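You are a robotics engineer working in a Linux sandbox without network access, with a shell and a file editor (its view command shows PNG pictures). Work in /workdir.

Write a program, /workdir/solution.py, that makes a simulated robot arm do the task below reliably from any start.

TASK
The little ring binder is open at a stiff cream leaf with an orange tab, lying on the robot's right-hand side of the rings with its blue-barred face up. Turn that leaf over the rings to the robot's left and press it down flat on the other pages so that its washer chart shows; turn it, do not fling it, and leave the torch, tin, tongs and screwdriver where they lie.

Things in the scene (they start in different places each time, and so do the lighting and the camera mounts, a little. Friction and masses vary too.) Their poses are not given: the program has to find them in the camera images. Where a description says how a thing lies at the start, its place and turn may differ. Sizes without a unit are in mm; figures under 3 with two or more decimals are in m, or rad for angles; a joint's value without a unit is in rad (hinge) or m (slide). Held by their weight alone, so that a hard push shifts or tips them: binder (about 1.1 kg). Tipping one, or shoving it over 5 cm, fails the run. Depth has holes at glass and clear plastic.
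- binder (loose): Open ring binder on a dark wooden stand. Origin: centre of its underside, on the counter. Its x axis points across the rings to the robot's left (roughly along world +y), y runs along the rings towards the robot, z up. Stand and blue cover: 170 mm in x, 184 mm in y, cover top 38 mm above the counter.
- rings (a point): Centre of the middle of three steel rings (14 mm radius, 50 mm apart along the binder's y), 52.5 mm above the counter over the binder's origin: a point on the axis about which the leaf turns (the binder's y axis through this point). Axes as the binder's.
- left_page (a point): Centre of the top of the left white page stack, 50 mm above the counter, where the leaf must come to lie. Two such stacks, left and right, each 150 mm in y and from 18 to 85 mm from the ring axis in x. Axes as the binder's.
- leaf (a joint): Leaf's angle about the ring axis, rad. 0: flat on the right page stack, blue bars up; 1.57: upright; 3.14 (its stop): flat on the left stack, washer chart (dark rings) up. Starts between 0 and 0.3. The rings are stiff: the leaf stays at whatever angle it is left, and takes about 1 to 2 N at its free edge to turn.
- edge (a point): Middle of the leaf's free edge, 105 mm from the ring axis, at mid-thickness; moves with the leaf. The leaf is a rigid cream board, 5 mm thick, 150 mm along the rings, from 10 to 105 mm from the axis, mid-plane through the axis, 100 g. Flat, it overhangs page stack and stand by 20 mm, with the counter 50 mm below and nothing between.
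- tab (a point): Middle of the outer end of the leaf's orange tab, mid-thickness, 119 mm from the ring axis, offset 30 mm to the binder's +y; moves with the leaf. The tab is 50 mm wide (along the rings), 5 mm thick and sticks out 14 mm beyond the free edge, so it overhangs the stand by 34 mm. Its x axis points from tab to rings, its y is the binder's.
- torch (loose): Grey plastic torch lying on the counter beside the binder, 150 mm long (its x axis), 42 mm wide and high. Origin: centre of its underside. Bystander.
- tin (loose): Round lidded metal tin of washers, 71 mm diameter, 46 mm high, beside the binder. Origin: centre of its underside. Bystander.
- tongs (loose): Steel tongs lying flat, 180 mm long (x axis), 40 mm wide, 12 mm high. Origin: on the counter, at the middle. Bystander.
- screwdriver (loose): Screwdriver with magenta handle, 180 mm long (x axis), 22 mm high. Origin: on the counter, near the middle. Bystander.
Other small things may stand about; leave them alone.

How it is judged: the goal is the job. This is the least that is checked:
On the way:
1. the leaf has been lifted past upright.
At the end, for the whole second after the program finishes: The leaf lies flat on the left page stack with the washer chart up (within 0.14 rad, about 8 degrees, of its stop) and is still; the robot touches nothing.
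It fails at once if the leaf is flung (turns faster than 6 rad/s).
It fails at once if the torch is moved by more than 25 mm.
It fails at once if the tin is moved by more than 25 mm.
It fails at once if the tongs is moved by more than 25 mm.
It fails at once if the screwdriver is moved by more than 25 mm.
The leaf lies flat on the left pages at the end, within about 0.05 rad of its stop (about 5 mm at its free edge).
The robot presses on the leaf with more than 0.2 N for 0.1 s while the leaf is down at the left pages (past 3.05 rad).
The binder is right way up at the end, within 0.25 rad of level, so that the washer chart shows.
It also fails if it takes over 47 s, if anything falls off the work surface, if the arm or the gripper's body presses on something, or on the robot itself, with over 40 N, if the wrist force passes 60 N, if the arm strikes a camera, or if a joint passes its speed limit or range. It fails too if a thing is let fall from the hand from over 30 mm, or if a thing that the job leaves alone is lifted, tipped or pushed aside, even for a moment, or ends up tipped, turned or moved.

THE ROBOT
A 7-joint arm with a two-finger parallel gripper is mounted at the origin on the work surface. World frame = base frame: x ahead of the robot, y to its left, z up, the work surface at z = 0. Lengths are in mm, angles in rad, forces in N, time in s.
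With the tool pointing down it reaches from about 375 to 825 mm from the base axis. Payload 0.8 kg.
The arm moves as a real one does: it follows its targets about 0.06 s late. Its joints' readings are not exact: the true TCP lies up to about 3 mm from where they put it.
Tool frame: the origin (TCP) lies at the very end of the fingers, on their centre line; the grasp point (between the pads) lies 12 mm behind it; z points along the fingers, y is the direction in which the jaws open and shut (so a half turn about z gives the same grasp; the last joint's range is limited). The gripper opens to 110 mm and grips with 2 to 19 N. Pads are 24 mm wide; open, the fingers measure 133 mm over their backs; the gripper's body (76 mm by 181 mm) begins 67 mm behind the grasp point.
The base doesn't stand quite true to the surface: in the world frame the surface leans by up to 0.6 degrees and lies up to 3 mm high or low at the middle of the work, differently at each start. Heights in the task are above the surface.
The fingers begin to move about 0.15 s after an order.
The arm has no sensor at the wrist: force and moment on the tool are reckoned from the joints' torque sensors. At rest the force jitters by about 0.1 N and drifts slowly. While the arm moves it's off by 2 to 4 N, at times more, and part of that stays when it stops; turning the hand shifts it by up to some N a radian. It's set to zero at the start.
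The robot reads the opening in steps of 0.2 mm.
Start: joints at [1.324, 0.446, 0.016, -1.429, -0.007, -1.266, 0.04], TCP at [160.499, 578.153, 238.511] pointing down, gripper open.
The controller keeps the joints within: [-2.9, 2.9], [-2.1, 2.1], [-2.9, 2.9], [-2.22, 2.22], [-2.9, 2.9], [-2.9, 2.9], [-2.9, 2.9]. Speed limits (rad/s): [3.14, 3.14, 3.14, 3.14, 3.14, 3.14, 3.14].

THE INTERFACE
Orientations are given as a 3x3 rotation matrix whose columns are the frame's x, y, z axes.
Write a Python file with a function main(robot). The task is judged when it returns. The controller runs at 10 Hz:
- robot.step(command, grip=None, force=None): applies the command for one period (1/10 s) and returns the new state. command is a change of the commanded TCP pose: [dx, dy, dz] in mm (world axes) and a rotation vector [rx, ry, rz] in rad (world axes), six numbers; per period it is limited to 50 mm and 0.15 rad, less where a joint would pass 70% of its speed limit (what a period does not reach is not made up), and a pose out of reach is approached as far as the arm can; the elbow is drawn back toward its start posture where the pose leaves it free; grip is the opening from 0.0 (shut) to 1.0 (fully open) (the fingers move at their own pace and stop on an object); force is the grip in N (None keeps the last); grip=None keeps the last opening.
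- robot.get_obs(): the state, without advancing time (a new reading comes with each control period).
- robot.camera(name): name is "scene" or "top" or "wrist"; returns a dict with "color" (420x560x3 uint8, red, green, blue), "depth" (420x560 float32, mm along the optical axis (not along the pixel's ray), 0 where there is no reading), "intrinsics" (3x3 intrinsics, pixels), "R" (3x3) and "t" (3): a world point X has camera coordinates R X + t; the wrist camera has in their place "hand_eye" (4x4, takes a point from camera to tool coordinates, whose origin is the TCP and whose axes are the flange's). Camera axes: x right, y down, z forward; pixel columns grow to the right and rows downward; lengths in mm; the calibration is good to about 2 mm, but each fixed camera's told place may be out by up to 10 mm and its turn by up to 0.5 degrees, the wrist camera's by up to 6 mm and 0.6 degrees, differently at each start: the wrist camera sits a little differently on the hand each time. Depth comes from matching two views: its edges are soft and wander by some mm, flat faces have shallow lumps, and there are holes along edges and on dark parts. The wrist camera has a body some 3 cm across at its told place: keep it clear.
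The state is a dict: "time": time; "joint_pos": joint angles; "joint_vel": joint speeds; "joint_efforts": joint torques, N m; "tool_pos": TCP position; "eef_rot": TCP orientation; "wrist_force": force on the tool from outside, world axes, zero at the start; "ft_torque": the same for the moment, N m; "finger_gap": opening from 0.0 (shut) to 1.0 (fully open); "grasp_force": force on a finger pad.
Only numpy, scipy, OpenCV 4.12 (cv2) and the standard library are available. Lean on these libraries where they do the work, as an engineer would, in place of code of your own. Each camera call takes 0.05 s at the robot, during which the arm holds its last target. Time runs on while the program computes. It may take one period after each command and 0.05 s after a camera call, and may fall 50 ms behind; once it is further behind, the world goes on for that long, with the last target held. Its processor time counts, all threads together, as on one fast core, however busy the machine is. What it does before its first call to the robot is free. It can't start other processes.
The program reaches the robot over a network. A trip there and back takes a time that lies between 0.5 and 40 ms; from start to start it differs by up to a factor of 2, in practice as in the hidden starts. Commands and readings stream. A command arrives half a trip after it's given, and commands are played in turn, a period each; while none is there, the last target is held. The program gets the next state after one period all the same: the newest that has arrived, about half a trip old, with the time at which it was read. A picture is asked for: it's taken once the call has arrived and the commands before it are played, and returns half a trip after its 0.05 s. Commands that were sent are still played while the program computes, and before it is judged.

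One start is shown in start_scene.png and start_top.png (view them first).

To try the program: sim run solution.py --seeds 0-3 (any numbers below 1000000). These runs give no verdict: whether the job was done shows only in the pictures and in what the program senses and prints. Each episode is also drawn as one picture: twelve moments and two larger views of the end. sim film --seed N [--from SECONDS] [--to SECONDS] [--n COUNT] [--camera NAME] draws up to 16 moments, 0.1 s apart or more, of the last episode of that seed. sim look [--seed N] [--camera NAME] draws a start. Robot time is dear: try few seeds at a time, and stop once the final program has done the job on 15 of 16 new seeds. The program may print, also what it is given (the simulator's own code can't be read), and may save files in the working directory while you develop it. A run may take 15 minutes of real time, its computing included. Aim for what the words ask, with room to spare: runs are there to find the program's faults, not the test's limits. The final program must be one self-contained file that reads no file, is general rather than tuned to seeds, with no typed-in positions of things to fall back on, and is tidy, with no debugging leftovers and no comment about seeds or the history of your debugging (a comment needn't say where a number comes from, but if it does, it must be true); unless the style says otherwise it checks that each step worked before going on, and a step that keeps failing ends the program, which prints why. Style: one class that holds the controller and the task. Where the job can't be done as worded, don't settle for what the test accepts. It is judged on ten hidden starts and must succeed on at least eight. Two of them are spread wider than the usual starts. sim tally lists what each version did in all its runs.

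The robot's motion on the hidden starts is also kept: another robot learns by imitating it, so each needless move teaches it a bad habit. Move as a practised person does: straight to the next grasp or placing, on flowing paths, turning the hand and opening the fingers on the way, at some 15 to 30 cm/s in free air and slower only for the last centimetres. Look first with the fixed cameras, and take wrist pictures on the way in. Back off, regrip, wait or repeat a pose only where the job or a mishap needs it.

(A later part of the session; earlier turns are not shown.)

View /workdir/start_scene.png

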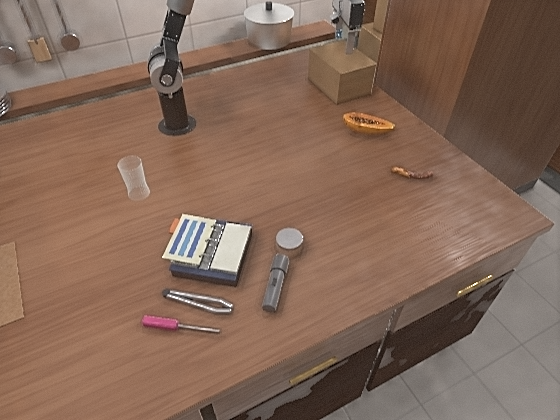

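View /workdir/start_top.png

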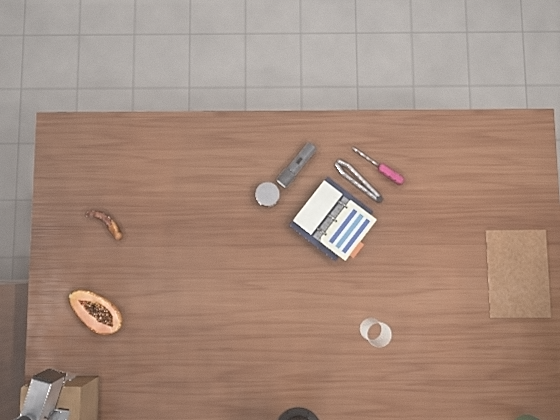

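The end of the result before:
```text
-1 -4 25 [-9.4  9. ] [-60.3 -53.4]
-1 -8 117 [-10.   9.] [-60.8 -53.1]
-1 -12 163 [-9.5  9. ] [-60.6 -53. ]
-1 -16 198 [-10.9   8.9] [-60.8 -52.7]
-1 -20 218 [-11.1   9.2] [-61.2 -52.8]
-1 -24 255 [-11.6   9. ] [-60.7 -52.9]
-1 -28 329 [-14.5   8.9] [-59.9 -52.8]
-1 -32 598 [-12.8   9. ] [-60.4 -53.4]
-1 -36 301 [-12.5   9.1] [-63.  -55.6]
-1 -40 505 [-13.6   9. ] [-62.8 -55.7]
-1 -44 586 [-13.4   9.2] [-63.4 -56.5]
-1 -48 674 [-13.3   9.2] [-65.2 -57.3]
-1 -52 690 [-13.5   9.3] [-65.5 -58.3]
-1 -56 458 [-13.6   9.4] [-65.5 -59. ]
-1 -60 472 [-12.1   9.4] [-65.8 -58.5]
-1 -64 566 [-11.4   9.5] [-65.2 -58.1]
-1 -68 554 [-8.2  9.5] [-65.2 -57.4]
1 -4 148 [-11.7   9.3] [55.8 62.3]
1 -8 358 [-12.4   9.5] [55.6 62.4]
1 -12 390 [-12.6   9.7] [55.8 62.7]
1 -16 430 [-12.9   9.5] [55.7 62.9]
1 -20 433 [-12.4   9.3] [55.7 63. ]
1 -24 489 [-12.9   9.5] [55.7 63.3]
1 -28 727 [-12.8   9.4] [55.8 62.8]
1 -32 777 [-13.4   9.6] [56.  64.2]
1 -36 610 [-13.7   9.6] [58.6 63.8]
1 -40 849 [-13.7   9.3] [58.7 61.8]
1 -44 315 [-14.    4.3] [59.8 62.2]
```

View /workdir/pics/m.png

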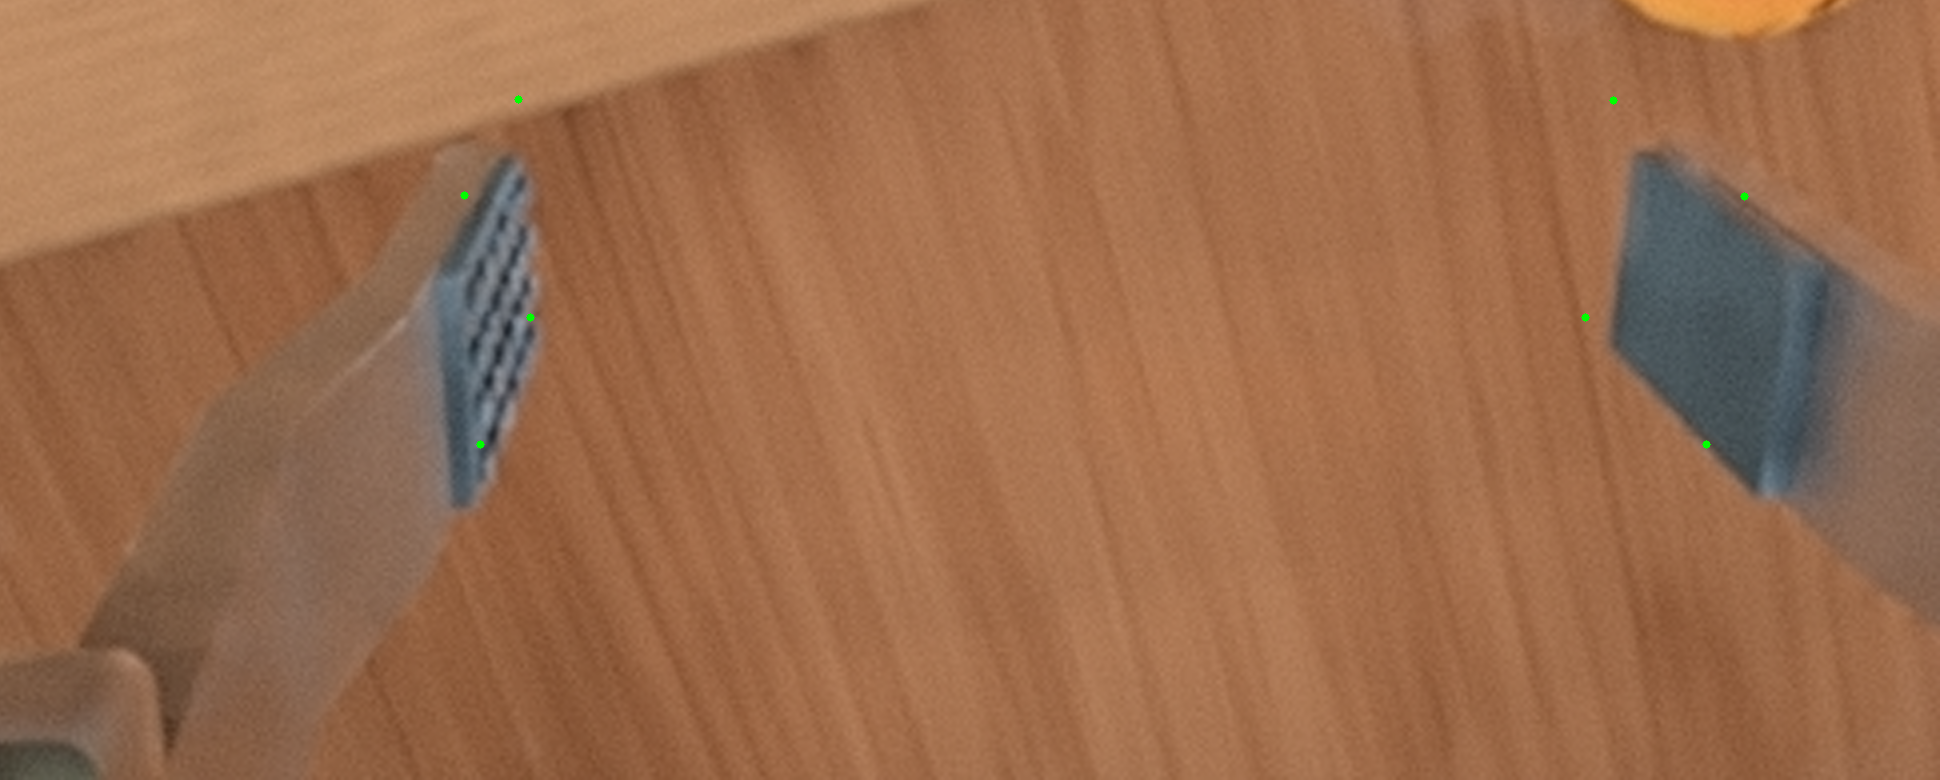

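```bash
cd /workdir; cat > solution.py <<'E'
"""Turn the binder's stiff leaf from right to left and press it flat."""
import cv2
import numpy as np
from scipy.interpolate import CubicSpline
from scipy.spatial.transform import Rotation, Slerp

PERIOD = 0.1
AXIS_HEIGHT = 52.5
HALF_LEAF = 2.5
TAB_RADIUS = 119.0
TAB_Y = 30.0
BARS_RADIUS = 64.0
HALF_FINGER = 12.0
ACCEL = 500.0


class TaskError(Exception):
    pass


def unit(v):
    return v / np.linalg.norm(v)


def fit_plane(points, tolerances):
    design = np.c_[points[:, :2], np.ones(len(points))]
    plane = np.array([0.0, 0.0, np.median(points[:, 2])])
    for tolerance in tolerances:
        near = np.abs(design @ plane - points[:, 2]) < tolerance
        plane = np.linalg.lstsq(design[near], points[near, 2], rcond=None)[0]
    return plane


def height_over(plane, points):
    return points[..., 2] - points[..., :2] @ plane[:2] - plane[2]


class View:
    def __init__(self, shot, rot, eye, stride=1):
        k = shot["intrinsics"]
        self.depth = shot["depth"][::stride, ::stride]
        self.color = shot["color"][::stride, ::stride].astype(np.float32)
        v, u = np.indices(self.depth.shape) * stride
        self.rays = np.dstack([(u - k[0, 2]) / k[0, 0], (v - k[1, 2]) / k[1, 1], np.ones(u.shape)]) @ rot.T
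        self.eye = eye
        self.points = eye + self.rays * self.depth[..., None]
        self.valid = self.depth > 0


def find_binder(view, region):
    table = fit_plane(view.points[region & (np.abs(view.points[..., 2]) < 30)][::7], (20, 8, 4))
    height = height_over(table, view.points)
    red, green, blue = np.moveaxis(view.color, 2, 0)
    bars = region & (height > 46) & (height < 105) & (blue > 1.12 * red + 5) & (blue > 70)
    centre = np.median(view.points[bars], axis=0)
    bars &= np.linalg.norm(view.points - centre, axis=2) < 85
    face = fit_plane(view.points[bars], (30, 6, 4))
    rays = view.rays[bars]
    pts = view.eye - rays * (height_over(face, view.eye) / (rays[:, 2] - rays[:, :2] @ face[:2]))[:, None]
    box = cv2.boxPoints(cv2.minAreaRect(pts[:, :2].astype(np.float32)))
    short, long = sorted((box[1] - box[0], box[2] - box[1]), key=np.linalg.norm)
    centre = np.r_[box.mean(0), face @ np.r_[box.mean(0), 1]]
    up = unit(np.r_[-table[:2], 1])
    across = unit(np.r_[short, table[:2] @ short])
    rel = view.points[region & (height > 30) & (height < 65)] - centre
    s = rel[np.abs(rel @ np.cross(up, across)) < 70] @ across
    if np.sum((s > 65) & (s < 145)) < np.sum((s < -65) & (s > -145)):
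        across = -across
    a1 = np.arcsin((height_over(table, centre) - AXIS_HEIGHT - HALF_LEAF) / BARS_RADIUS)
    a2 = np.arctan(-(face - table)[:2] @ across[:2])
    angle = max(0.0, (a1 + a2) / 2)
    origin = centre + across * (BARS_RADIUS * np.cos(angle) - HALF_LEAF * np.sin(angle))
    origin += up * (AXIS_HEIGHT - height_over(table, origin))
    print("bars", np.linalg.norm(short).round(1), np.linalg.norm(long).round(1), "ang", round(a1, 3), round(a2, 3), origin.round(1), np.degrees(np.arctan2(-across[0], across[1])).round(1), table.round(4))
    return origin, np.c_[across, np.cross(up, across), up], angle


class LeafTurner:
    def __init__(self, robot):
        self.robot = robot
        self.obs = robot.get_obs()
        self.pos = np.array(self.obs["tool_pos"], float)
        self.rot = Rotation.from_matrix(self.obs["eef_rot"])
        self.speed = 0.0
        self.eye_shift = np.zeros(3)
        self.tilt = np.radians(40)

    def step(self, pos, rot):
        self.obs = self.robot.step(np.r_[pos - self.pos, (rot * self.rot.inv()).as_rotvec()], grip=0.0, force=10)
        self.speed = np.linalg.norm(pos - self.pos) / PERIOD
        self.pos, self.rot = pos, rot

    def follow(self, path, limit, end_speed=0.0, rot=None):
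        ds = np.linalg.norm(np.diff(path, axis=0), axis=1)
        s = np.r_[0, np.cumsum(ds)]
        v2 = np.broadcast_to(limit, s.shape) ** 2.0
        v2[0], v2[-1] = self.speed ** 2, end_speed ** 2
        gain = 2 * ACCEL * s
        v2 = np.minimum.accumulate(v2 - gain) + gain
        v2 = np.minimum.accumulate((v2 + gain)[::-1])[::-1] - gain
        v = np.sqrt(np.maximum(v2, 1e-6))
        t = np.r_[0, np.cumsum(2 * ds / (v[1:] + v[:-1]))]
        turn = Slerp([0, 1], Rotation.concatenate([self.rot, self.rot if rot is None else rot]))
        for now in np.linspace(0, t[-1], int(np.ceil(t[-1] / PERIOD)) + 1)[1:]:
            f = np.interp(now, t, s) / s[-1]
            self.step(np.array([np.interp(now, t, c) for c in path.T]), turn(min(1.0, f * f * (3 - 2 * f))))

    def fixed_view(self, name):
        shot = self.robot.camera(name)
        return View(shot, shot["R"].T, -shot["R"].T @ shot["t"])

    def wrist_view(self):
        shot = self.robot.camera("wrist")
        self.obs = self.robot.get_obs()
        h, rot = shot["hand_eye"], self.obs["eef_rot"]
        return View(shot, rot @ h[:3, :3], self.obs["tool_pos"] + rot @ (h[:3, 3] + self.eye_shift), 2)

    def calibrate(self):
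        shot = self.robot.camera("wrist")
        view = View(shot, shot["hand_eye"][:3, :3], shot["hand_eye"][:3, 3])
        p = view.points
        m = view.valid & (p[..., 2] < 15)
        p = p[cv2.erode(m.astype(np.uint8), np.ones((3, 3))) > 0]
        p = p[p[:, 2] > -40]
        tip = np.percentile(p[:, 2], 99.5)
        p = p[(p[:, 2] < tip - 4) & (p[:, 2] > tip - 22)]
        side = np.percentile(p[:, 0], 90)
        pads = p[p[:, 0] < side - 5, 1]
        self.eye_shift = np.array([HALF_FINGER - side, -(np.median(pads[pads > 0]) + np.median(pads[pads < 0])) / 2, -tip])
        print("shift", self.eye_shift.round(1))

    def world(self, x, z):
        return self.origin + np.stack(np.broadcast_arrays(x, TAB_Y, z), -1) @ self.axes.T

    def spline(self, knots, bc="natural"):
        knots = np.array(knots)
        s = np.r_[0, np.cumsum(np.linalg.norm(np.diff(knots, axis=0), axis=1))]
        return CubicSpline(s, knots, bc_type=bc)(np.linspace(0, s[-1], int(s[-1]) + 3))

    def contact(self, angle, start):
        angle = np.asarray(angle)[..., None]
        out = np.concatenate([-np.cos(angle), np.sin(angle)], -1)
        ahead = np.concatenate([np.sin(angle), np.cos(angle)], -1)
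        along = np.array([np.sin(self.tilt), -np.cos(self.tilt)])
        side = np.array([np.cos(self.tilt), np.sin(self.tilt)])
        parallel = np.pi / 2 - self.tilt
        overlap = np.interp(angle, [0, parallel], [23, 17])
        corner = TAB_RADIUS * out - HALF_LEAF * ahead + overlap * np.where(angle < parallel, along, -out)
        corner += ahead * np.minimum(0, 2 * HALF_FINGER * ahead @ side)[..., None]
        tcp = corner - HALF_FINGER * side
        return self.world(tcp[..., 0], tcp[..., 1])

    def run(self):
        view = self.fixed_view("top")
        p = view.points
        self.origin, self.axes, angle = find_binder(view, view.valid & (np.hypot(p[..., 0] - 550, p[..., 1]) < 400))
        self.calibrate()
        s, c = np.sin(self.tilt), np.cos(self.tilt)
        hand = np.array([[c, 0, s], [0, -1, 0], [s, 0, -c]])
        over = self.world(0, 125)
        mid = (self.pos + over) / 2
        mid[:2] = unit(mid[:2]) * max(np.linalg.norm(mid[:2]), 470)
        self.follow(self.spline([self.pos, mid, over, self.world(-110, 100), self.world(-152, 60)]), 270, 60, Rotation.from_matrix(self.axes @ hand))
        for i in range(2):
            view = self.wrist_view()
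            self.origin, self.axes, angle = find_binder(view, view.valid & (np.linalg.norm(view.points - self.origin, axis=2) < 260) & (np.linalg.norm(view.points - self.pos, axis=2) > 30))
            if i == 0:
                for _ in range(4): self.step(self.pos, self.rot)
        rot = self.axes @ hand
        touch = self.contact(angle, angle)
        ahead = self.axes @ [np.sin(angle), 0, np.cos(angle)]
        entry = self.spline([self.pos, touch - 11 * rot[:, 0] - 28 * rot[:, 2], touch - 7 * rot[:, 0] - 0 * rot[:, 2], touch], ("natural", (1, ahead)))
        arc = self.contact(np.linspace(angle, np.pi - 0.09, 300)[1:], angle)
        path = np.r_[entry, arc]
        limit = np.minimum(np.interp(np.linalg.norm(path - touch, axis=1), [8, 50], [45, 160]), np.interp(np.linalg.norm(path - path[-1], axis=1), [0, 50], [25, 160]))
        self.follow(path, limit, 15, Rotation.from_matrix(rot))
        self.wrist_view()
        base = self.obs["wrist_force"][2]
        for _ in range(14):
            self.step(self.pos - 1.0 * self.axes[:, 2], self.rot)
            if self.obs["wrist_force"][2] - base > 6:
                break
        for _ in range(3): self.step(self.pos, self.rot)
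        self.follow(self.spline([self.pos, self.pos + self.axes @ [-30, 0, 70]]), 200)
        self.step(self.pos, self.rot)
        self.wrist_view()
        self.fixed_view("top"); self.fixed_view("scene")


def main(robot):
    LeafTurner(robot).run()
E
cat > wrap.txt <<'E'

_main = main
class _Log:
    def __init__(s, r): s.r=r; s.ev=[]
    def step(s, c, grip=None, force=None):
        import time; t=time.process_time()
        o=s.r.step(c,grip=grip,force=force); s.ev.append(('step',np.array(c),o,t,time.process_time())); return o
    def get_obs(s):
        o=s.r.get_obs(); s.ev.append(('obs',None,o)); return o
    def camera(s,n):
        c=s.r.camera(n); s.ev.append(('cam',n,c)); return c
def main(robot):
    import pickle
    L=_Log(robot)
    try: _main(L)
    finally:
        k=int(abs([e for e in L.ev if e[0]=='cam' and e[1]=='top'][0][2]['t'][0]*1000))
        pickle.dump(L.ev,open('/workdir/data/r_%d.pkl'%k,'wb')); print('log',k)
E
cat > t.py <<'E'
import pickle,numpy as np,time
from solution import *
d=pickle.load(open('data/s_61342.pkl','rb'))
class R:
    def get_obs(s):return d['obs']
    def camera(s,n):return d[n]
L=LeafTurner(R())
for n in('top','scene'):
    t=time.process_time();view=L.fixed_view(n);p=view.points
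    find_binder(view, view.valid & (np.hypot(p[..., 0] - 550, p[..., 1]) < 400));print(time.process_time()-t)
L.calibrate()
E
python3 t.py
```

```text
bars 59.4 117.0 ang 0.059 0.019 [ 620.7 -116.3   57.7] -7.8 [-1.8000e-03  6.4000e-03  7.0754e+00]
0.10177265199999996
bars 59.3 117.2 ang 0.043 0.024 [ 612.  -117.4   66.7] -7.4 [-6.40000e-03  1.26000e-02  1.95913e+01]
0.06022690200000014
shift [ 3.2 -1.5  4.2]
```

```bash
cd /workdir; cat solution.py wrap.txt > dev.py; sim run dev.py --seeds 0; ls pics
```

```text
seed 0: ran (12.65 s)
  peaks (forces smoothed over 0.04 s; joint_speed as a share of its limit): {'wrist_N': 10.76, 'joint_speed': 0.36}
  printed:
    bars 59.0 117.3 ang 0.042 0.061 [ 620.9 -116.5   57.8] -7.8 [-1.7000e-03  7.4000e-03  7.2062e+00]
    shift [ 3.2 -1.5  4.3]
    bars 59.3 118.9 ang 0.041 0.036 [ 611.1 -117.    50.5] -6.1 [-0.0009  0.0075 -0.583 ]
    bars 59.3 119.2 ang 0.041 0.037 [ 611.  -115.3   53.4] -6.0 [-1.1000e-03  6.5000e-03  2.3287e+00]
    log 61342
seed 0 drawn, picture: /workdir/pics/film_2_0.png
1 run
film_2_0.png
look_1.png
look_2.png
look_3.png
look_4.png
look_5.png
look_6.png
look_7.png
look_8.png
look_9.png
m.png
```

View /workdir/pics/film_2_0.png

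```bash
cd /workdir; cat > lg.py <<'E'
import pickle,numpy as np,sys,cv2
np.set_printoptions(precision=1,suppress=True,linewidth=200)
ev=pickle.load(open('data/r_%s.pkl'%sys.argv[1],'rb'))
p=ev[0][2]['tool_pos'].copy();ims=[]
t0=float(sys.argv[2]) if len(sys.argv)>2 else 0
for e in ev:
    if e[0]=='cam':
        print('cam',e[1]);ims.append(e[2]['color'][...,::-1]);continue
    o=e[2]
    if e[0]=='step':p+=e[1][:3]
    if o['time']>=t0:print(e[0],'%.3f'%o['time'],p,o['tool_pos']-p,'F',o['wrist_force'],np.array2string(o['joint_pos'],precision=2))
while len(ims)%3:ims.append(ims[0]*0)
cv2.imwrite('pics/m.png',np.vstack([np.hstack(ims[i:i+3]) for i in range(0,len(ims),3)]))
E
python3 lg.py 61342
```

View /workdir/pics/m.png

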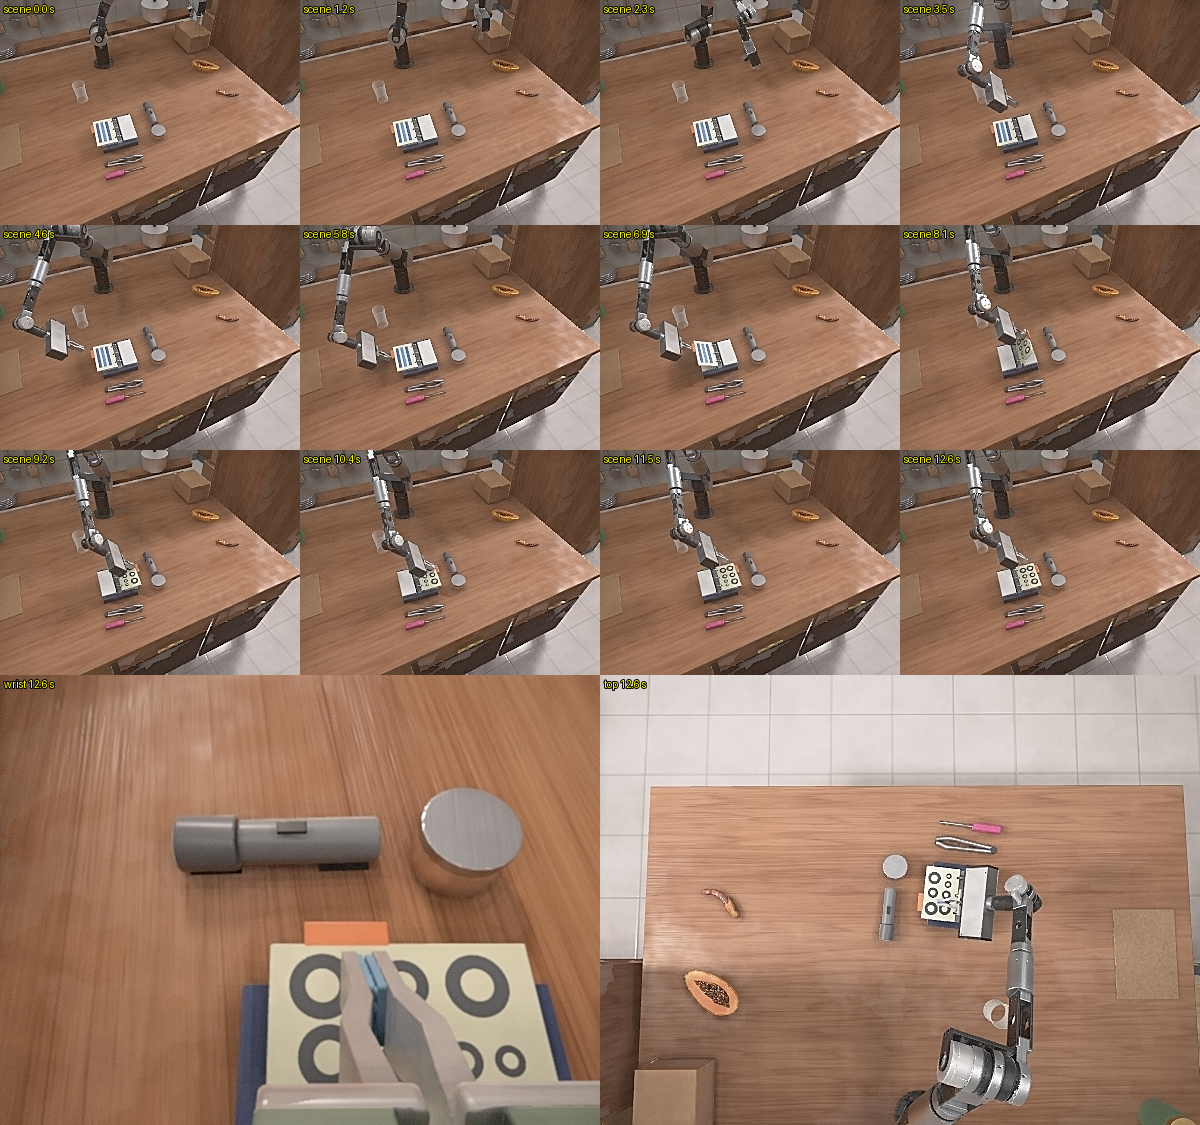

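```text
obs 0.000 [160.3 577.8 237.8] [0. 0. 0.] F [0. 0. 0.] [ 1.32  0.45  0.02 -1.43 -0.01 -1.27  0.04]
cam top
cam wrist
step 0.225 [161.7 575.8 237.6] [-1.4  2.   0.4] F [ 0.  -0.1 -0.4] [ 1.32  0.45  0.02 -1.43 -0.01 -1.27  0.04]
step 0.325 [165.8 569.8 237.1] [-4.4  8.   2.9] F [-0.5 -0.3  0.3] [ 1.32  0.44  0.02 -1.43 -0.01 -1.26  0.03]
step 0.425 [172.6 559.8 236.2] [-7.  11.3  3.4] F [-0.9 -0.  -0.1] [ 1.31  0.43  0.01 -1.45 -0.   -1.26  0.02]
step 0.525 [182.1 545.8 235.1] [-8.1 12.7  2.8] F [-1. -0. -1.] [ 1.3   0.41  0.   -1.48 -0.   -1.24  0.  ]
step 0.625 [194.4 527.8 233.6] [-9.5 15.1  2.9] F [-0.5  0.1 -0.7] [ 1.28  0.39 -0.01 -1.51  0.   -1.23 -0.03]
step 0.725 [209.1 506.4 231.7] [-11.1  17.7   3.2] F [-0.5  1.1 -1. ] [ 1.26  0.37 -0.02 -1.56  0.01 -1.21 -0.07]
step 0.825 [224.1 484.5 229.9] [-11.1  17.8   3.3] F [-0.4  1.   0.2] [ 1.23  0.34 -0.04 -1.61  0.02 -1.18 -0.11]
step 0.925 [239.2 462.7 228.1] [-10.8  17.5   3.4] F [ 0.   0.2 -0.5] [ 1.2   0.31 -0.05 -1.65  0.02 -1.15 -0.16]
step 1.025 [254.4 440.9 226.3] [-10.8  17.4   3.5] F [ 0.8  0.9 -0.3] [ 1.17  0.28 -0.07 -1.69  0.03 -1.13 -0.22]
step 1.125 [269.7 419.3 224.5] [-10.9  17.3   3.5] F [-0.4  0.6 -0.4] [ 1.14  0.25 -0.09 -1.73  0.04 -1.1  -0.28]
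step 1.225 [285.2 397.7 222.7] [-11.   17.2   3.5] F [ 0.3  0.1 -0.1] [ 1.1   0.23 -0.1  -1.77  0.06 -1.07 -0.34]
step 1.325 [300.7 376.2 220.9] [-11.   17.1   3.4] F [-1.1  0.4  0.8] [ 1.06  0.21 -0.12 -1.8   0.07 -1.05 -0.41]
step 1.425 [316.4 354.8 219.1] [-11.2  17.    3.4] F [-0.5  1.5 -0.3] [ 1.02  0.19 -0.14 -1.83  0.1  -1.02 -0.49]
step 1.525 [332.3 333.5 217.3] [-11.3  16.9   3.4] F [-0.7  0.5  0.9] [ 0.97  0.17 -0.16 -1.85  0.12 -1.   -0.57]
step 1.625 [348.4 312.4 215.6] [-11.4  16.7   3.4] F [-0.1  1.   0.4] [ 0.92  0.16 -0.18 -1.87  0.15 -0.98 -0.66]
step 1.725 [364.6 291.4 213.9] [-11.6  16.6   3.3] F [-0.9  1.  -0.2] [ 0.86  0.16 -0.2  -1.89  0.18 -0.97 -0.76]
step 1.825 [381.  270.5 212.2] [-11.8  16.4   3.4] F [0.2 0.3 0.4] [ 0.8   0.16 -0.21 -1.89  0.22 -0.96 -0.86]
step 1.925 [397.6 249.8 210.5] [-12.   16.3   5. ] F [0.6 0.9 0.4] [ 0.74  0.16 -0.23 -1.9   0.27 -0.95 -0.96]
step 2.025 [414.4 229.2 208.9] [-13.4  15.4   4.3] F [-0.4  1.6  0. ] [ 0.67  0.17 -0.24 -1.9   0.31 -0.95 -1.07]
step 2.125 [431.3 208.7 207.2] [-15.6  14.4   2.4] F [-1.7  0.6 -0.7] [ 0.6   0.18 -0.25 -1.89  0.36 -0.96 -1.18]
step 2.225 [448.2 188.2 205.6] [-15.8  14.7   2.3] F [-2.1  0.7  0.8] [ 0.53  0.2  -0.25 -1.88  0.41 -0.97 -1.29]
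step 2.325 [464.9 167.6 204. ] [-15.7  15.    2.4] F [-1.2  0.5  1.1] [ 0.46  0.22 -0.25 -1.86  0.46 -0.99 -1.39]
step 2.425 [481.3 146.8 202.3] [-15.2  14.3   2.5] F [-1.3  0.4  1.1] [ 0.38  0.25 -0.25 -1.83  0.5  -1.01 -1.49]
step 2.525 [497.3 125.6 200.7] [-14.6  12.5   2.7] F [-0.7 -0.3  1.6] [ 0.3   0.28 -0.25 -1.81  0.54 -1.04 -1.58]
step 2.625 [512.8 104.  199. ] [-14.3  12.7   2.8] F [-0.6  0.1  1.3] [ 0.23  0.31 -0.24 -1.78  0.57 -1.07 -1.66]
step 2.725 [527.6  81.9 197.3] [-13.9  13.2   2.8] F [-1.3  0.   0.9] [ 0.16  0.34 -0.23 -1.74  0.6  -1.1  -1.73]
step 2.825 [541.4  59.3 195.6] [-13.3  13.8   2.9] F [-1.3 -0.2  2.5] [ 0.08  0.38 -0.22 -1.7   0.63 -1.13 -1.79]
step 2.925 [554.1  36.  193.8] [-12.5  14.5   3. ] F [-0.2  0.2  1.6] [ 0.01  0.41 -0.2  -1.67  0.65 -1.17 -1.85]
step 3.025 [565.4  12.  192. ] [-11.5  15.1   3. ] F [-0.5  0.1  1.5] [-0.05  0.44 -0.19 -1.63  0.66 -1.2  -1.9 ]
step 3.125 [575.  -12.8 190.2] [-10.3  15.8   3.1] F [-0.4 -0.3  1.2] [-0.12  0.48 -0.17 -1.58  0.67 -1.24 -1.95]
step 3.225 [582.6 -38.2 188.3] [-8.9 16.4  3.1] F [-0.9 -0.5  3.4] [-0.18  0.51 -0.15 -1.54  0.68 -1.28 -1.98]
step 3.325 [588.  -64.1 186.4] [-7.3 17.   3.2] F [-1.2 -0.1  2.5] [-0.24  0.54 -0.13 -1.5   0.68 -1.32 -2.02]
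step 3.425 [590.9 -90.5 184.5] [-5.2 17.7  3.4] F [-1.7 -0.4  2.2] [-0.3   0.58 -0.12 -1.46  0.68 -1.35 -2.05]
step 3.525 [ 591.3 -117.   182.6] [-3.1 18.2  3.6] F [-1.4  0.9  2.6] [-0.36  0.6  -0.1  -1.42  0.68 -1.39 -2.08]
step 3.625 [ 589.3 -143.4  180.4] [-1.3 18.2  3.8] F [-1.2 -1.1  1.6] [-0.42  0.63 -0.08 -1.39  0.67 -1.42 -2.11]
step 3.725 [ 585.7 -169.5  176.7] [-0.1 18.   5. ] F [-1.3 -0.3  2.1] [-0.47  0.66 -0.07 -1.35  0.66 -1.45 -2.13]
step 3.825 [ 581.3 -194.9  170.2] [ 0.5 17.5  7.3] F [-0.9 -0.8  3. ] [-0.52  0.68 -0.05 -1.32  0.65 -1.48 -2.16]
step 3.925 [ 577.  -218.6  159.3] [ 0.5 16.  10.8] F [-2.   0.1  3.3] [-0.57  0.71 -0.04 -1.29  0.63 -1.5  -2.19]
step 4.025 [ 574.1 -236.6  145.6] [-0.7 11.4 12.8] F [-1.5  0.5  3.4] [-0.61  0.74 -0.02 -1.27  0.62 -1.51 -2.21]
step 4.125 [ 572.3 -249.3  132.9] [-1.9  7.3 11.7] F [-1.  -1.2  3. ] [-0.64  0.77 -0.01 -1.25  0.6  -1.52 -2.23]
step 4.225 [ 571.2 -258.   123. ] [-1.9  5.4  9. ] F [-0.4 -0.3  2.9] [-0.66  0.8   0.01 -1.24  0.59 -1.51 -2.24]
step 4.325 [ 570.6 -263.5  116.8] [-0.9  3.9  5.7] F [-1.3 -0.4  1.7] [-0.68  0.82  0.03 -1.23  0.58 -1.51 -2.25]
cam wrist
obs 4.400 [ 570.6 -263.5  116.8] [-0.8  0.7  1.3] F [-1.8 -1.1  1.2] [-0.69  0.82  0.04 -1.22  0.57 -1.51 -2.25]
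step 4.500 [ 570.6 -263.5  116.8] [-0.4  0.2  0.3] F [-1.4 -0.6  2.1] [-0.69  0.83  0.04 -1.22  0.57 -1.5  -2.25]
step 4.600 [ 570.6 -263.5  116.8] [ 0.6  0.6 -0.1] F [-1.4 -0.5  2.4] [-0.7   0.83  0.05 -1.22  0.56 -1.5  -2.25]
step 4.700 [ 570.6 -263.5  116.8] [ 1.3  0.3 -0.4] F [-1.8 -0.4  2.1] [-0.7   0.83  0.06 -1.22  0.55 -1.5  -2.24]
step 4.800 [ 570.6 -263.5  116.8] [ 1.9 -0.5  0.3] F [-1.8 -0.5  2. ] [-0.71  0.83  0.08 -1.22  0.55 -1.5  -2.24]
cam wrist
obs 4.867 [ 570.6 -263.5  116.8] [ 2.  -0.7  0.9] F [-1.9 -0.8  2.3] [-0.71  0.82  0.08 -1.22  0.54 -1.49 -2.24]
step 4.967 [ 570.3 -263.4  114.3] [ 1.6 -0.7  2.9] F [-1.9 -0.6  2.2] [-0.72  0.82  0.09 -1.23  0.54 -1.49 -2.23]
step 5.067 [ 569.6 -263.4  107.2] [ 1.8 -0.5  7.4] F [-1.6 -0.9  2.4] [-0.72  0.82  0.1  -1.23  0.54 -1.48 -2.23]
step 5.167 [ 568.4 -263.    95.3] [ 2.4 -0.9 13.1] F [-2.2 -1.6  3.8] [-0.73  0.83  0.11 -1.24  0.53 -1.47 -2.24]
step 5.267 [ 567.2 -261.6   79.9] [ 2.  -1.6 14.8] F [-1.4 -1.4  3.9] [-0.73  0.84  0.11 -1.26  0.52 -1.45 -2.25]
step 5.367 [ 566.4 -258.5   64.6] [ 0.9 -2.5 12.9] F [-1.6 -0.3  3.3] [-0.74  0.86  0.12 -1.27  0.52 -1.42 -2.26]
step 5.467 [ 566.3 -254.4   51.6] [-0.1 -2.8  9.9] F [-1.6 -0.7  3.1] [-0.74  0.87  0.13 -1.29  0.51 -1.39 -2.27]
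step 5.567 [ 566.6 -250.2   41.5] [-0.4 -2.5  7.4] F [-1.4 -1.   2.7] [-0.74  0.88  0.14 -1.3   0.51 -1.37 -2.28]
step 5.667 [ 566.9 -246.    33.8] [-0.3 -2.4  5.9] F [-1.  -0.8  3. ] [-0.74  0.89  0.15 -1.31  0.51 -1.35 -2.28]
step 5.767 [ 567.4 -241.3   28.2] [-0.3 -3.1  4.5] F [-1.2 -0.7  2.9] [-0.74  0.9   0.16 -1.32  0.51 -1.33 -2.28]
step 5.867 [ 568.  -236.1   25.2] [-0.6 -4.2  2.7] F [-0.8 -0.2  2.9] [-0.74  0.9   0.16 -1.34  0.5  -1.31 -2.28]
step 5.967 [ 568.6 -231.2   25. ] [-1.2 -4.6 -0.4] F [-0.9 -1.2  3. ] [-0.74  0.9   0.17 -1.35  0.5  -1.3  -2.28]
step 6.067 [ 569.  -227.1   26.6] [-1.9 -3.6 -3.4] F [-1.1 -0.   2.4] [-0.74  0.9   0.18 -1.36  0.5  -1.29 -2.27]
step 6.167 [ 569.2 -225.    30.2] [-1.3 -1.6 -4.3] F [-1.   0.2  2.2] [-0.74  0.89  0.18 -1.36  0.5  -1.29 -2.27]
step 6.267 [ 569.2 -225.    34.6] [-0.5  0.  -4.1] F [-2.1 -1.4  0.4] [-0.74  0.88  0.19 -1.37  0.5  -1.29 -2.26]
step 6.367 [ 569.2 -224.9   39. ] [-0.3  0.2 -3.9] F [-2.  -1.9  1. ] [-0.74  0.87  0.19 -1.37  0.49 -1.3  -2.26]
step 6.467 [ 569.3 -224.5   44.5] [-0.   0.4 -4. ] F [-2.7 -1.9  1.6] [-0.74  0.86  0.2  -1.37  0.49 -1.3  -2.25]
step 6.567 [ 569.4 -223.7   51.5] [ 0.2  0.4 -4.8] F [-2.9 -1.5  1.1] [-0.74  0.85  0.2  -1.37  0.49 -1.31 -2.24]
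step 6.667 [ 569.6 -222.    60.7] [ 0.3  0.2 -6.1] F [-2.3 -0.3  1.4] [-0.74  0.84  0.21 -1.37  0.49 -1.32 -2.24]
step 6.767 [ 569.9 -218.8   72.4] [ 0.4 -0.7 -7.8] F [-2.1 -0.2  0.6] [-0.74  0.83  0.21 -1.37  0.48 -1.33 -2.22]
step 6.867 [ 570.5 -213.3   86.6] [ 0.2 -3.4 -9.3] F [-2.   0.6  0.6] [-0.74  0.81  0.22 -1.37  0.48 -1.34 -2.21]
step 6.967 [ 571.4 -205.9  100.3] [-0.8 -7.1 -8.9] F [-2.  -0.8  1.5] [-0.74  0.78  0.22 -1.38  0.48 -1.35 -2.2 ]
step 7.067 [ 572.3 -196.8  113. ] [-1.1 -8.6 -7.9] F [-2.1 -0.7  1. ] [-0.74  0.76  0.23 -1.38  0.49 -1.36 -2.18]
step 7.167 [ 573.5 -186.   124.3] [-1.1 -9.  -6.9] F [-1.4 -0.1  2. ] [-0.73  0.74  0.23 -1.39  0.49 -1.36 -2.16]
step 7.267 [ 574.8 -173.2  133.3] [-1.  -9.8 -5.3] F [-0.3 -0.5  0.9] [-0.72  0.71  0.24 -1.4   0.5  -1.36 -2.15]
step 7.367 [ 576.3 -159.3  140.3] [ -1.  -10.3  -3.6] F [-0.7 -1.8  1.4] [-0.7   0.69  0.25 -1.42  0.5  -1.36 -2.13]
step 7.467 [ 577.9 -144.4  145. ] [ -0.9 -10.7  -2.1] F [ 0.4 -2.5  0.9] [-0.69  0.67  0.25 -1.44  0.51 -1.35 -2.12]
step 7.567 [ 579.5 -129.1  147.4] [ -0.8 -10.8  -0.4] F [ 0.2 -1.3  2.1] [-0.67  0.66  0.26 -1.45  0.52 -1.34 -2.1 ]
step 7.667 [ 581.2 -113.5  147.4] [ -0.8 -10.8   1.2] F [ 0.3 -0.9  1.9] [-0.65  0.65  0.26 -1.47  0.53 -1.32 -2.09]
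step 7.767 [582.8 -98.1 145. ] [ -0.8 -10.5   2.8] F [ 0.3 -0.9  2.1] [-0.64  0.64  0.27 -1.49  0.53 -1.3  -2.08]
step 7.867 [584.3 -83.2 140.3] [-0.8 -9.9  4.4] F [ 0.  -1.4  3.2] [-0.62  0.63  0.27 -1.51  0.54 -1.28 -2.07]
step 7.967 [585.8 -69.3 133.3] [-0.8 -9.2  5.9] F [-0.9 -1.9  2.9] [-0.6   0.63  0.28 -1.53  0.55 -1.25 -2.07]
step 8.067 [587.1 -56.6 124.3] [-0.8 -8.4  8.5] F [-1.1 -1.1  3.2] [-0.58  0.63  0.28 -1.55  0.56 -1.22 -2.06]
step 8.167 [588.3 -45.4 113.4] [-0.3 -7.3 11.2] F [-1.5 -1.1  3.5] [-0.57  0.63  0.28 -1.57  0.56 -1.19 -2.06]
step 8.267 [589.1 -37.1 103. ] [-0.  -5.  10.8] F [-1.7 -1.3  3.8] [-0.55  0.64  0.29 -1.58  0.57 -1.16 -2.06]
step 8.367 [589.7 -31.6  94.4] [ 0.  -2.8  8.6] F [-1.2 -1.9  3.9] [-0.54  0.66  0.29 -1.59  0.57 -1.14 -2.07]
step 8.467 [590.1 -27.9  87.4] [-0.1 -1.7  6.4] F [-1.3 -1.3  3.8] [-0.54  0.67  0.29 -1.6   0.58 -1.12 -2.08]
step 8.567 [590.3 -25.4  81.8] [-0.1 -1.2  4.9] F [-1.2 -0.7  3.8] [-0.53  0.68  0.29 -1.6   0.58 -1.11 -2.08]
step 8.667 [590.5 -23.8  77.5] [-0.1 -0.8  3.8] F [-1.9 -1.2  3.4] [-0.53  0.68  0.29 -1.61  0.58 -1.1  -2.08]
step 8.767 [590.6 -22.6  74.1] [-0.1 -0.5  3.1] F [-1.3 -1.   3.3] [-0.53  0.69  0.29 -1.61  0.58 -1.09 -2.09]
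step 8.867 [590.7 -21.8  71.6] [ 0.  -0.2  2.5] F [-1.5 -0.7  3.5] [-0.53  0.69  0.29 -1.61  0.58 -1.08 -2.09]
cam wrist
obs 8.933 [590.7 -21.8  71.6] [0.1 0.3 1. ] F [-1.6 -0.7  3.3] [-0.53  0.7   0.29 -1.61  0.58 -1.08 -2.09]
step 9.033 [590.7 -21.8  70.6] [0.1 0.4 1.4] F [-1.9 -1.   3.8] [-0.53  0.7   0.29 -1.61  0.58 -1.08 -2.09]
step 9.133 [590.7 -21.8  69.6] [0.2 0.5 1.7] F [-2.4 -0.8  3.7] [-0.53  0.7   0.29 -1.61  0.58 -1.08 -2.09]
step 9.233 [590.7 -21.8  68.6] [0.3 0.6 1.6] F [-2.  -0.8  3.9] [-0.53  0.7   0.29 -1.61  0.58 -1.07 -2.09]
step 9.333 [590.7 -21.8  67.6] [0.3 0.6 1.6] F [-1.6 -0.5  4.1] [-0.53  0.7   0.29 -1.61  0.58 -1.07 -2.1 ]
step 9.433 [590.7 -21.8  66.6] [0.3 0.7 1.6] F [-1.6 -0.6  3.9] [-0.53  0.7   0.29 -1.61  0.58 -1.07 -2.1 ]
step 9.533 [590.7 -21.8  65.6] [0.3 0.7 1.6] F [-1.1 -0.6  3.6] [-0.53  0.7   0.29 -1.62  0.58 -1.07 -2.1 ]
step 9.633 [590.7 -21.8  64.6] [0.2 0.7 1.5] F [-1.5 -0.5  3.7] [-0.53  0.7   0.29 -1.62  0.58 -1.07 -2.1 ]
step 9.733 [590.7 -21.8  63.6] [0.2 0.7 1.5] F [-1.5 -0.9  3.7] [-0.53  0.71  0.29 -1.62  0.58 -1.07 -2.1 ]
step 9.833 [590.7 -21.8  62.6] [0.3 0.8 2.1] F [-2.3 -2.1  8.4] [-0.53  0.71  0.29 -1.62  0.58 -1.07 -2.1 ]
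step 9.933 [590.7 -21.8  61.6] [0.3 0.8 2.8] F [-3.7 -2.9 12.1] [-0.53  0.71  0.29 -1.62  0.58 -1.07 -2.1 ]
step 10.033 [590.7 -21.8  61.6] [0.4 0.8 2.7] F [-4.3 -3.5 13.9] [-0.53  0.71  0.29 -1.62  0.58 -1.07 -2.1 ]
step 10.133 [590.7 -21.8  61.6] [0.4 0.8 2.7] F [-4.3 -3.6 14. ] [-0.53  0.71  0.29 -1.62  0.58 -1.07 -2.1 ]
step 10.233 [590.7 -21.8  61.6] [0.4 0.8 2.7] F [-4.4 -3.6 14. ] [-0.53  0.71  0.29 -1.62  0.58 -1.07 -2.1 ]
step 10.333 [590.6 -22.7  63.9] [0.5 1.8 0.5] F [-4.3 -3.5 13.9] [-0.53  0.71  0.29 -1.62  0.58 -1.07 -2.1 ]
step 10.433 [590.3 -25.6  70.4] [ 0.4  4.7 -5.5] F [ 1.3 -3.1  5.6] [-0.53  0.71  0.29 -1.62  0.58 -1.07 -2.1 ]
step 10.533 [589.8 -30.3  81.3] [ -2.9   9.6 -11.9] F [-2.1 -0.5  2.3] [-0.53  0.7   0.29 -1.62  0.58 -1.09 -2.1 ]
step 10.633 [589.1 -36.9  96.6] [ -2.9  11.9 -14.5] F [-1.2 -0.6  2.9] [-0.54  0.68  0.29 -1.61  0.58 -1.11 -2.09]
step 10.733 [588.5 -43.5 111.8] [ -1.1  10.3 -12.6] F [-1.6 -0.6  3.6] [-0.54  0.66  0.29 -1.59  0.57 -1.14 -2.08]
step 10.833 [588.  -48.3 122.7] [-0.5  7.8 -8.6] F [-1.7 -0.4  4.2] [-0.55  0.64  0.29 -1.58  0.57 -1.17 -2.07]
step 10.933 [587.7 -51.1 129.3] [-0.1  4.8 -4.6] F [-1.7 -0.2  2.8] [-0.56  0.63  0.28 -1.57  0.57 -1.19 -2.06]
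step 11.033 [587.6 -52.1 131.5] [ 0.1  2.2 -1.1] F [-1.3 -0.4  2.6] [-0.56  0.63  0.28 -1.56  0.56 -1.2  -2.05]
step 11.133 [587.6 -52.1 131.5] [0.  1.  0.5] F [-1.6 -0.7  2.2] [-0.56  0.62  0.28 -1.56  0.56 -1.21 -2.05]
cam wrist
obs 11.200 [587.6 -52.1 131.5] [-0.1  0.9  0.5] F [-1.6 -0.4  2.1] [-0.56  0.62  0.28 -1.56  0.56 -1.21 -2.05]
cam top
cam scene
```

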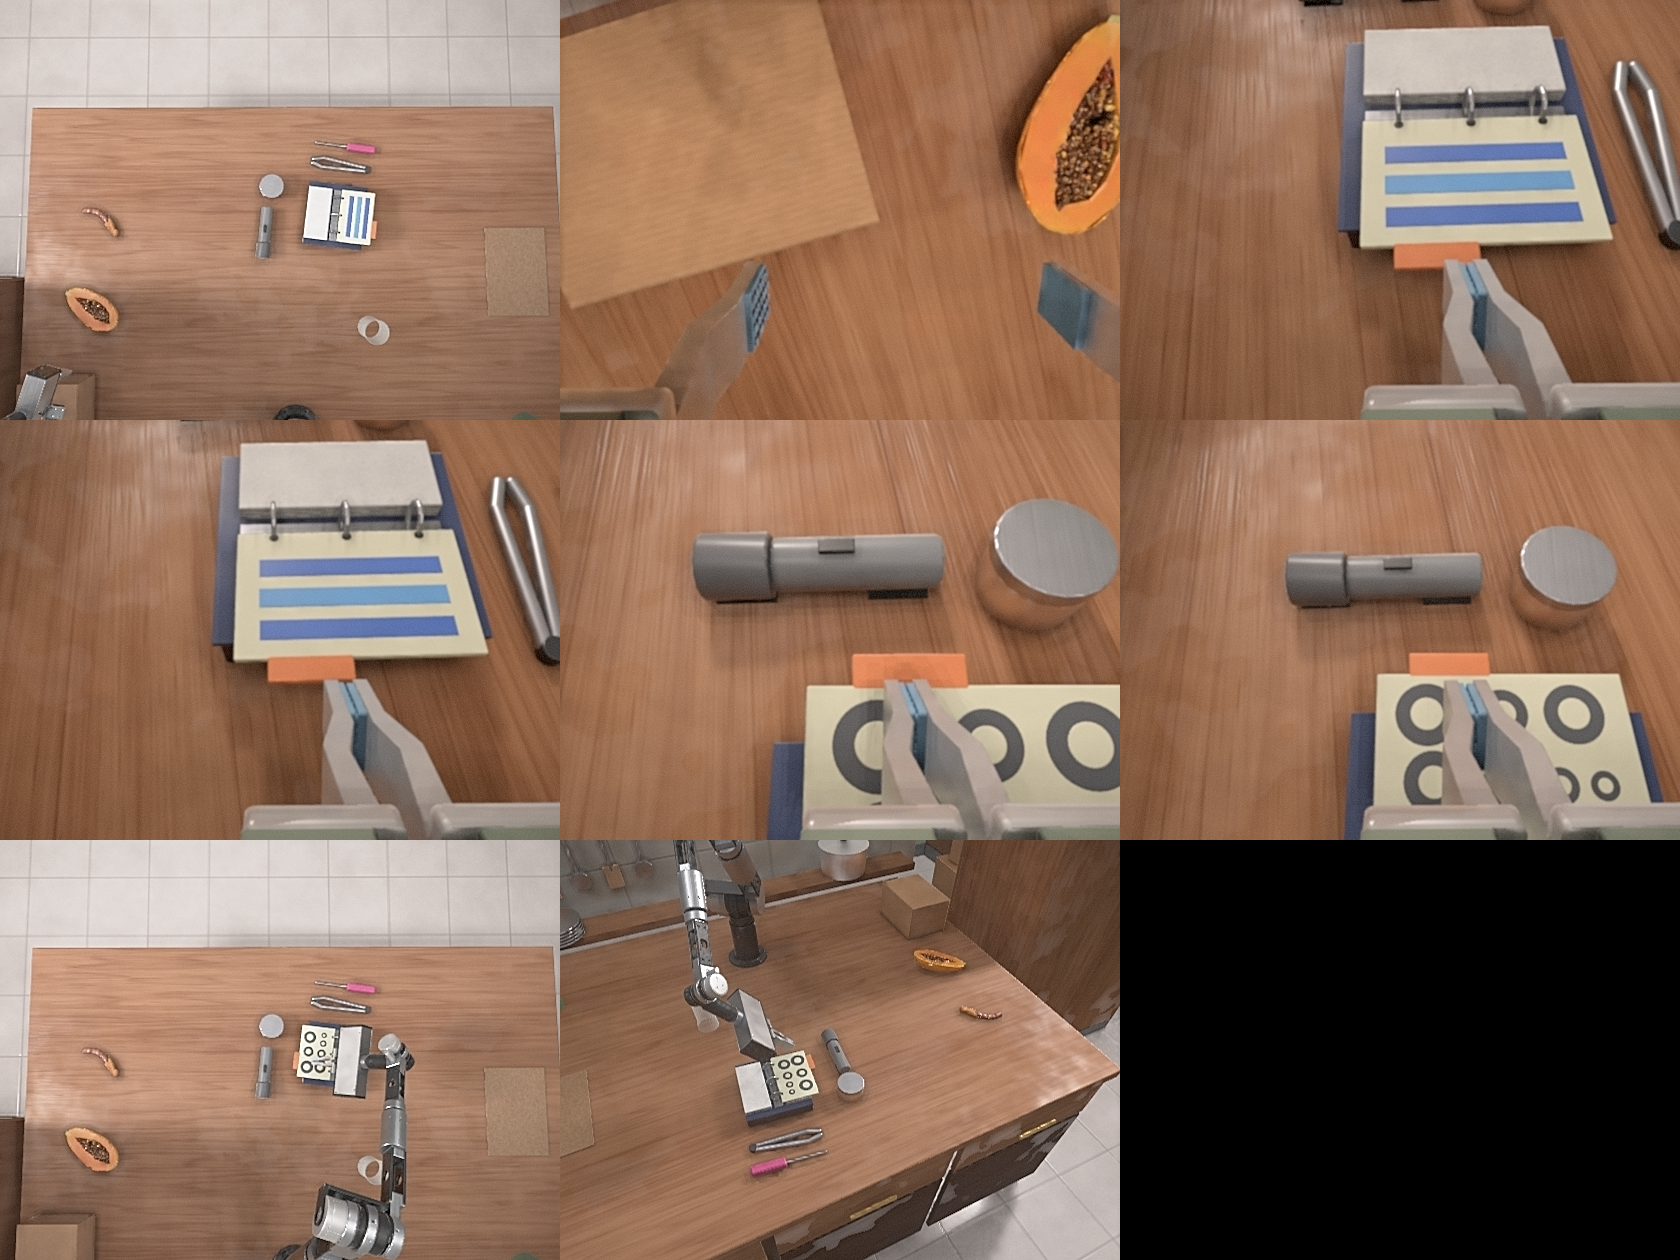

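```bash
cd /workdir; cat > kin.py <<'E'
import pickle,numpy as np,itertools
from scipy.spatial.transform import Rotation as Ro
np.set_printoptions(precision=2,suppress=True,linewidth=200)
ev=pickle.load(open('data/r_61342.pkl','rb'))
O=[e[2] for e in ev if e[0]!='cam']
def rots(q,sg):
    R=np.eye(3);out=[]
    for i in range(7):
        R=R@Ro.from_euler('zy'[i%2],q[i]*sg[i]).as_matrix();out.append(R)
    return out
best=min((np.std([rots(o['joint_pos'],sg)[-1].T@o['eef_rot'] for o in O[::10]],axis=0).sum(),sg) for sg in itertools.product([1],[1],*[(1,-1)]*5))
print(best);sg=best[1];print(rots(O[0]['joint_pos'],sg)[-1].T@O[0]['eef_rot'])
for full in(0,1):
  A=[];b=[]
  for o in O:
    R=rots(o['joint_pos'],sg);A.append(np.c_[[0,0,1],R[1][:,2],R[3][:,2],R[5][:,2],R[2][:,0],R[3][:,0],R[2][:,1]][:,:7 if full else 4]);b.append(o['tool_pos'])
  A=np.vstack(A);b=np.hstack(b);x=np.linalg.lstsq(A,b,rcond=None)[0];print(x,np.abs(A@x-b).max())
# leaf geometry from the still wrist picture
from solution import *
idx=[i for i,e in enumerate(ev) if e[0]=='cam'][3];s=ev[idx][2];o=ev[idx+1][2];h=s['hand_eye']
v=View(s,o['eef_rot']@h[:3,:3],o['tool_pos']+o['eef_rot']@(h[:3,3]+[3.2,-1.5,4.3]))
org,ax,a=find_binder(v,v.valid&(v.depth>175))
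n=ax@[np.sin(a),0,np.cos(a)];u=ax@[-np.cos(a),0,np.sin(a)]
P=v.eye+v.rays*(((org+2.5*n-v.eye)@n)/(v.rays@n))[...,None]-org;r=P@u;y=P@ax[:,1]
for rr in np.arange(26,124,1.):
    m=(abs(r-rr)<.5)&(abs(y-42)<4);print(rr,v.color[m].mean(0).round(),end=' | ')
print()
for yy in list(range(-80,-55))+list(range(55,80)):
    m=(abs(r-64)<3)&(abs(y-yy)<.5);print(yy,v.color[m].mean(0).round(),end=' | ')
E
python3 kin.py
```

```text
(np.float64(1.4209740313840986e-15), (1, 1, 1, -1, 1, -1, 1))
[[-1. -0. -0.]
 [ 0. -1.  0.]
 [-0.  0.  1.]]
[186.85 466.45 408.22 262.61] 22.471127187226926
[203.75 496.43 394.66 299.25   8.82  13.55 -20.12] 21.367519333040804
bars 59.4 119.1 ang 0.041 0.037 [ 611.1 -115.2   53.4] -6.1 [-0.    0.01  2.36]
26.0 [212. 201. 172.] | 27.0 [213. 202. 173.] | 28.0 [213. 202. 174.] | 29.0 [214. 203. 175.] | 30.0 [214. 203. 175.] | 31.0 [214. 204. 178.] | 32.0 [214. 205. 187.] | 33.0 [201. 196. 193.] | 34.0 [166. 167. 181.] | 35.0 [131. 137. 165.] | 36.0 [118. 128. 167.] | 37.0 [118. 132. 178.] | 38.0 [117. 132. 181.] | 39.0 [118. 132. 182.] | 40.0 [117. 133. 182.] | 41.0 [117. 132. 181.] | 42.0 [115. 131. 180.] | 43.0 [116. 131. 181.] | 44.0 [116. 131. 180.] | 45.0 [116. 130. 176.] | 46.0 [113. 124. 161.] | 47.0 [127. 131. 152.] | 48.0 [170. 169. 175.] | 49.0 [205. 199. 187.] | 50.0 [214. 204. 182.] | 51.0 [212. 201. 173.] | 52.0 [212. 201. 173.] | 53.0 [213. 202. 175.] | 54.0 [212. 203. 178.] | 55.0 [211. 205. 185.] | 56.0 [201. 202. 194.] | 57.0 [169. 181. 188.] | 58.0 [135. 158. 180.] | 59.0 [128. 157. 186.] | 60.0 [127. 160. 194.] | 61.0 [127. 161. 196.] | 62.0 [125. 160. 195.] | 63.0 [125. 161. 196.] | 64.0 [125. 160. 195.] | 65.0 [125. 161. 195.] | 66.0 [124. 160. 195.] | 67.0 [125. 161. 195.] | 68.0 [126. 160. 194.] | 69.0 [128. 157. 186.] | 70.0 [131. 152. 169.] | 71.0 [160. 168. 170.] | 72.0 [202. 200. 186.] | 73.0 [214. 206. 183.] | 74.0 [214. 204. 176.] | 75.0 [213. 202. 174.] | 76.0 [213. 202. 174.] | 77.0 [213. 202. 175.] | 78.0 [213. 204. 180.]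 | 79.0 [209. 203. 192.] | 80.0 [177. 178. 188.] | 81.0 [124. 133. 164.] | 82.0 [108. 123. 168.] | 83.0 [107. 125. 177.] | 84.0 [108. 127. 181.] | 85.0 [107. 126. 180.] | 86.0 [107. 126. 180.] | 87.0 [106. 126. 180.] | 88.0 [106. 126. 180.] | 89.0 [106. 125. 179.] | 90.0 [105. 125. 179.] | 91.0 [106. 124. 177.] | 92.0 [104. 119. 163.] | 93.0 [113. 121. 149.] | 94.0 [165. 164. 170.] | 95.0 [204. 197. 184.] | 96.0 [208. 198. 174.] | 97.0 [207. 196. 169.] | 98.0 [208. 197. 169.] | 99.0 [208. 197. 169.] | 100.0 [209. 198. 169.] | 101.0 [208. 197. 169.] | 102.0 [209. 197. 168.] | 103.0 [213. 197. 168.] | 104.0 [221. 193. 163.] | 105.0 [211. 160. 127.] | 106.0 [203. 135.  98.] | 107.0 [211. 130.  91.] | 108.0 [216. 131.  91.] | 109.0 [214. 130.  89.] | 110.0 [215. 130.  90.] | 111.0 [214. 130.  90.] | 112.0 [214. 130.  90.] | 113.0 [212. 128.  88.] | 114.0 [214. 129.  89.] | 115.0 [213. 129.  88.] | 116.0 [214. 129.  89.] | 117.0 [213. 128.  88.] | 118.0 [215. 131.  91.] | 119.0 [213. 131.  92.] | 120.0 [182. 107.  71.] | 121.0 [135.  73.  43.] | 122.0 [111.  61.  35.] | 123.0 [97. 59. 37.] | 
-80 [102.  84.  86.] | -79 [78. 72. 87.] | -78 [67. 70. 91.] | -77 [65. 69. 91.] | -76 [59. 62. 78.] | -75 [84. 83. 87.] | -74 [169. 164. 153.] | -73 [211. 201. 179.] | -72 [211. 200. 173.] | -71 [210. 199. 170.] | -70 [210. 199. 169.] | -69 [209. 198. 169.] | -68 [209. 198. 169.] | -67 [210. 199. 170.] | -66 [209. 198. 169.] | -65 [209. 198. 169.] | -64 [209. 198. 169.] | -63 [210. 199. 170.] | -62 [209. 200. 175.] | -61 [204. 201. 186.] | -60 [173. 182. 184.] | -59 [131. 155. 174.] | -58 [118. 153. 185.] | -57 [116. 157. 194.] | -56 [114. 156. 194.] | 55 [127. 161. 195.] | 56 [126. 161. 195.] | 57 [127. 160. 194.] | 58 [127. 159. 190.] | 59 [130. 156. 181.] | 60 [152. 167. 178.] | 61 [199. 198. 187.] | 62 [210. 201. 179.] | 63 [210. 199. 173.] | 64 [210. 199. 172.] | 65 [210. 199. 171.] | 66 [211. 200. 172.] | 67 [211. 200. 172.] | 68 [211. 200. 172.] | 69 [211. 200. 172.] | 70 [211.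 199. 172.] | 71 [212. 201. 173.] | 72 [212. 201. 173.] | 73 [215. 205. 178.] | 74 [217. 207. 184.] | 75 [176. 169. 156.] | 76 [86. 83. 84.] | 77 [74. 73. 84.] | 78 [76. 77. 93.] | 79 [78. 80. 96.] |
```

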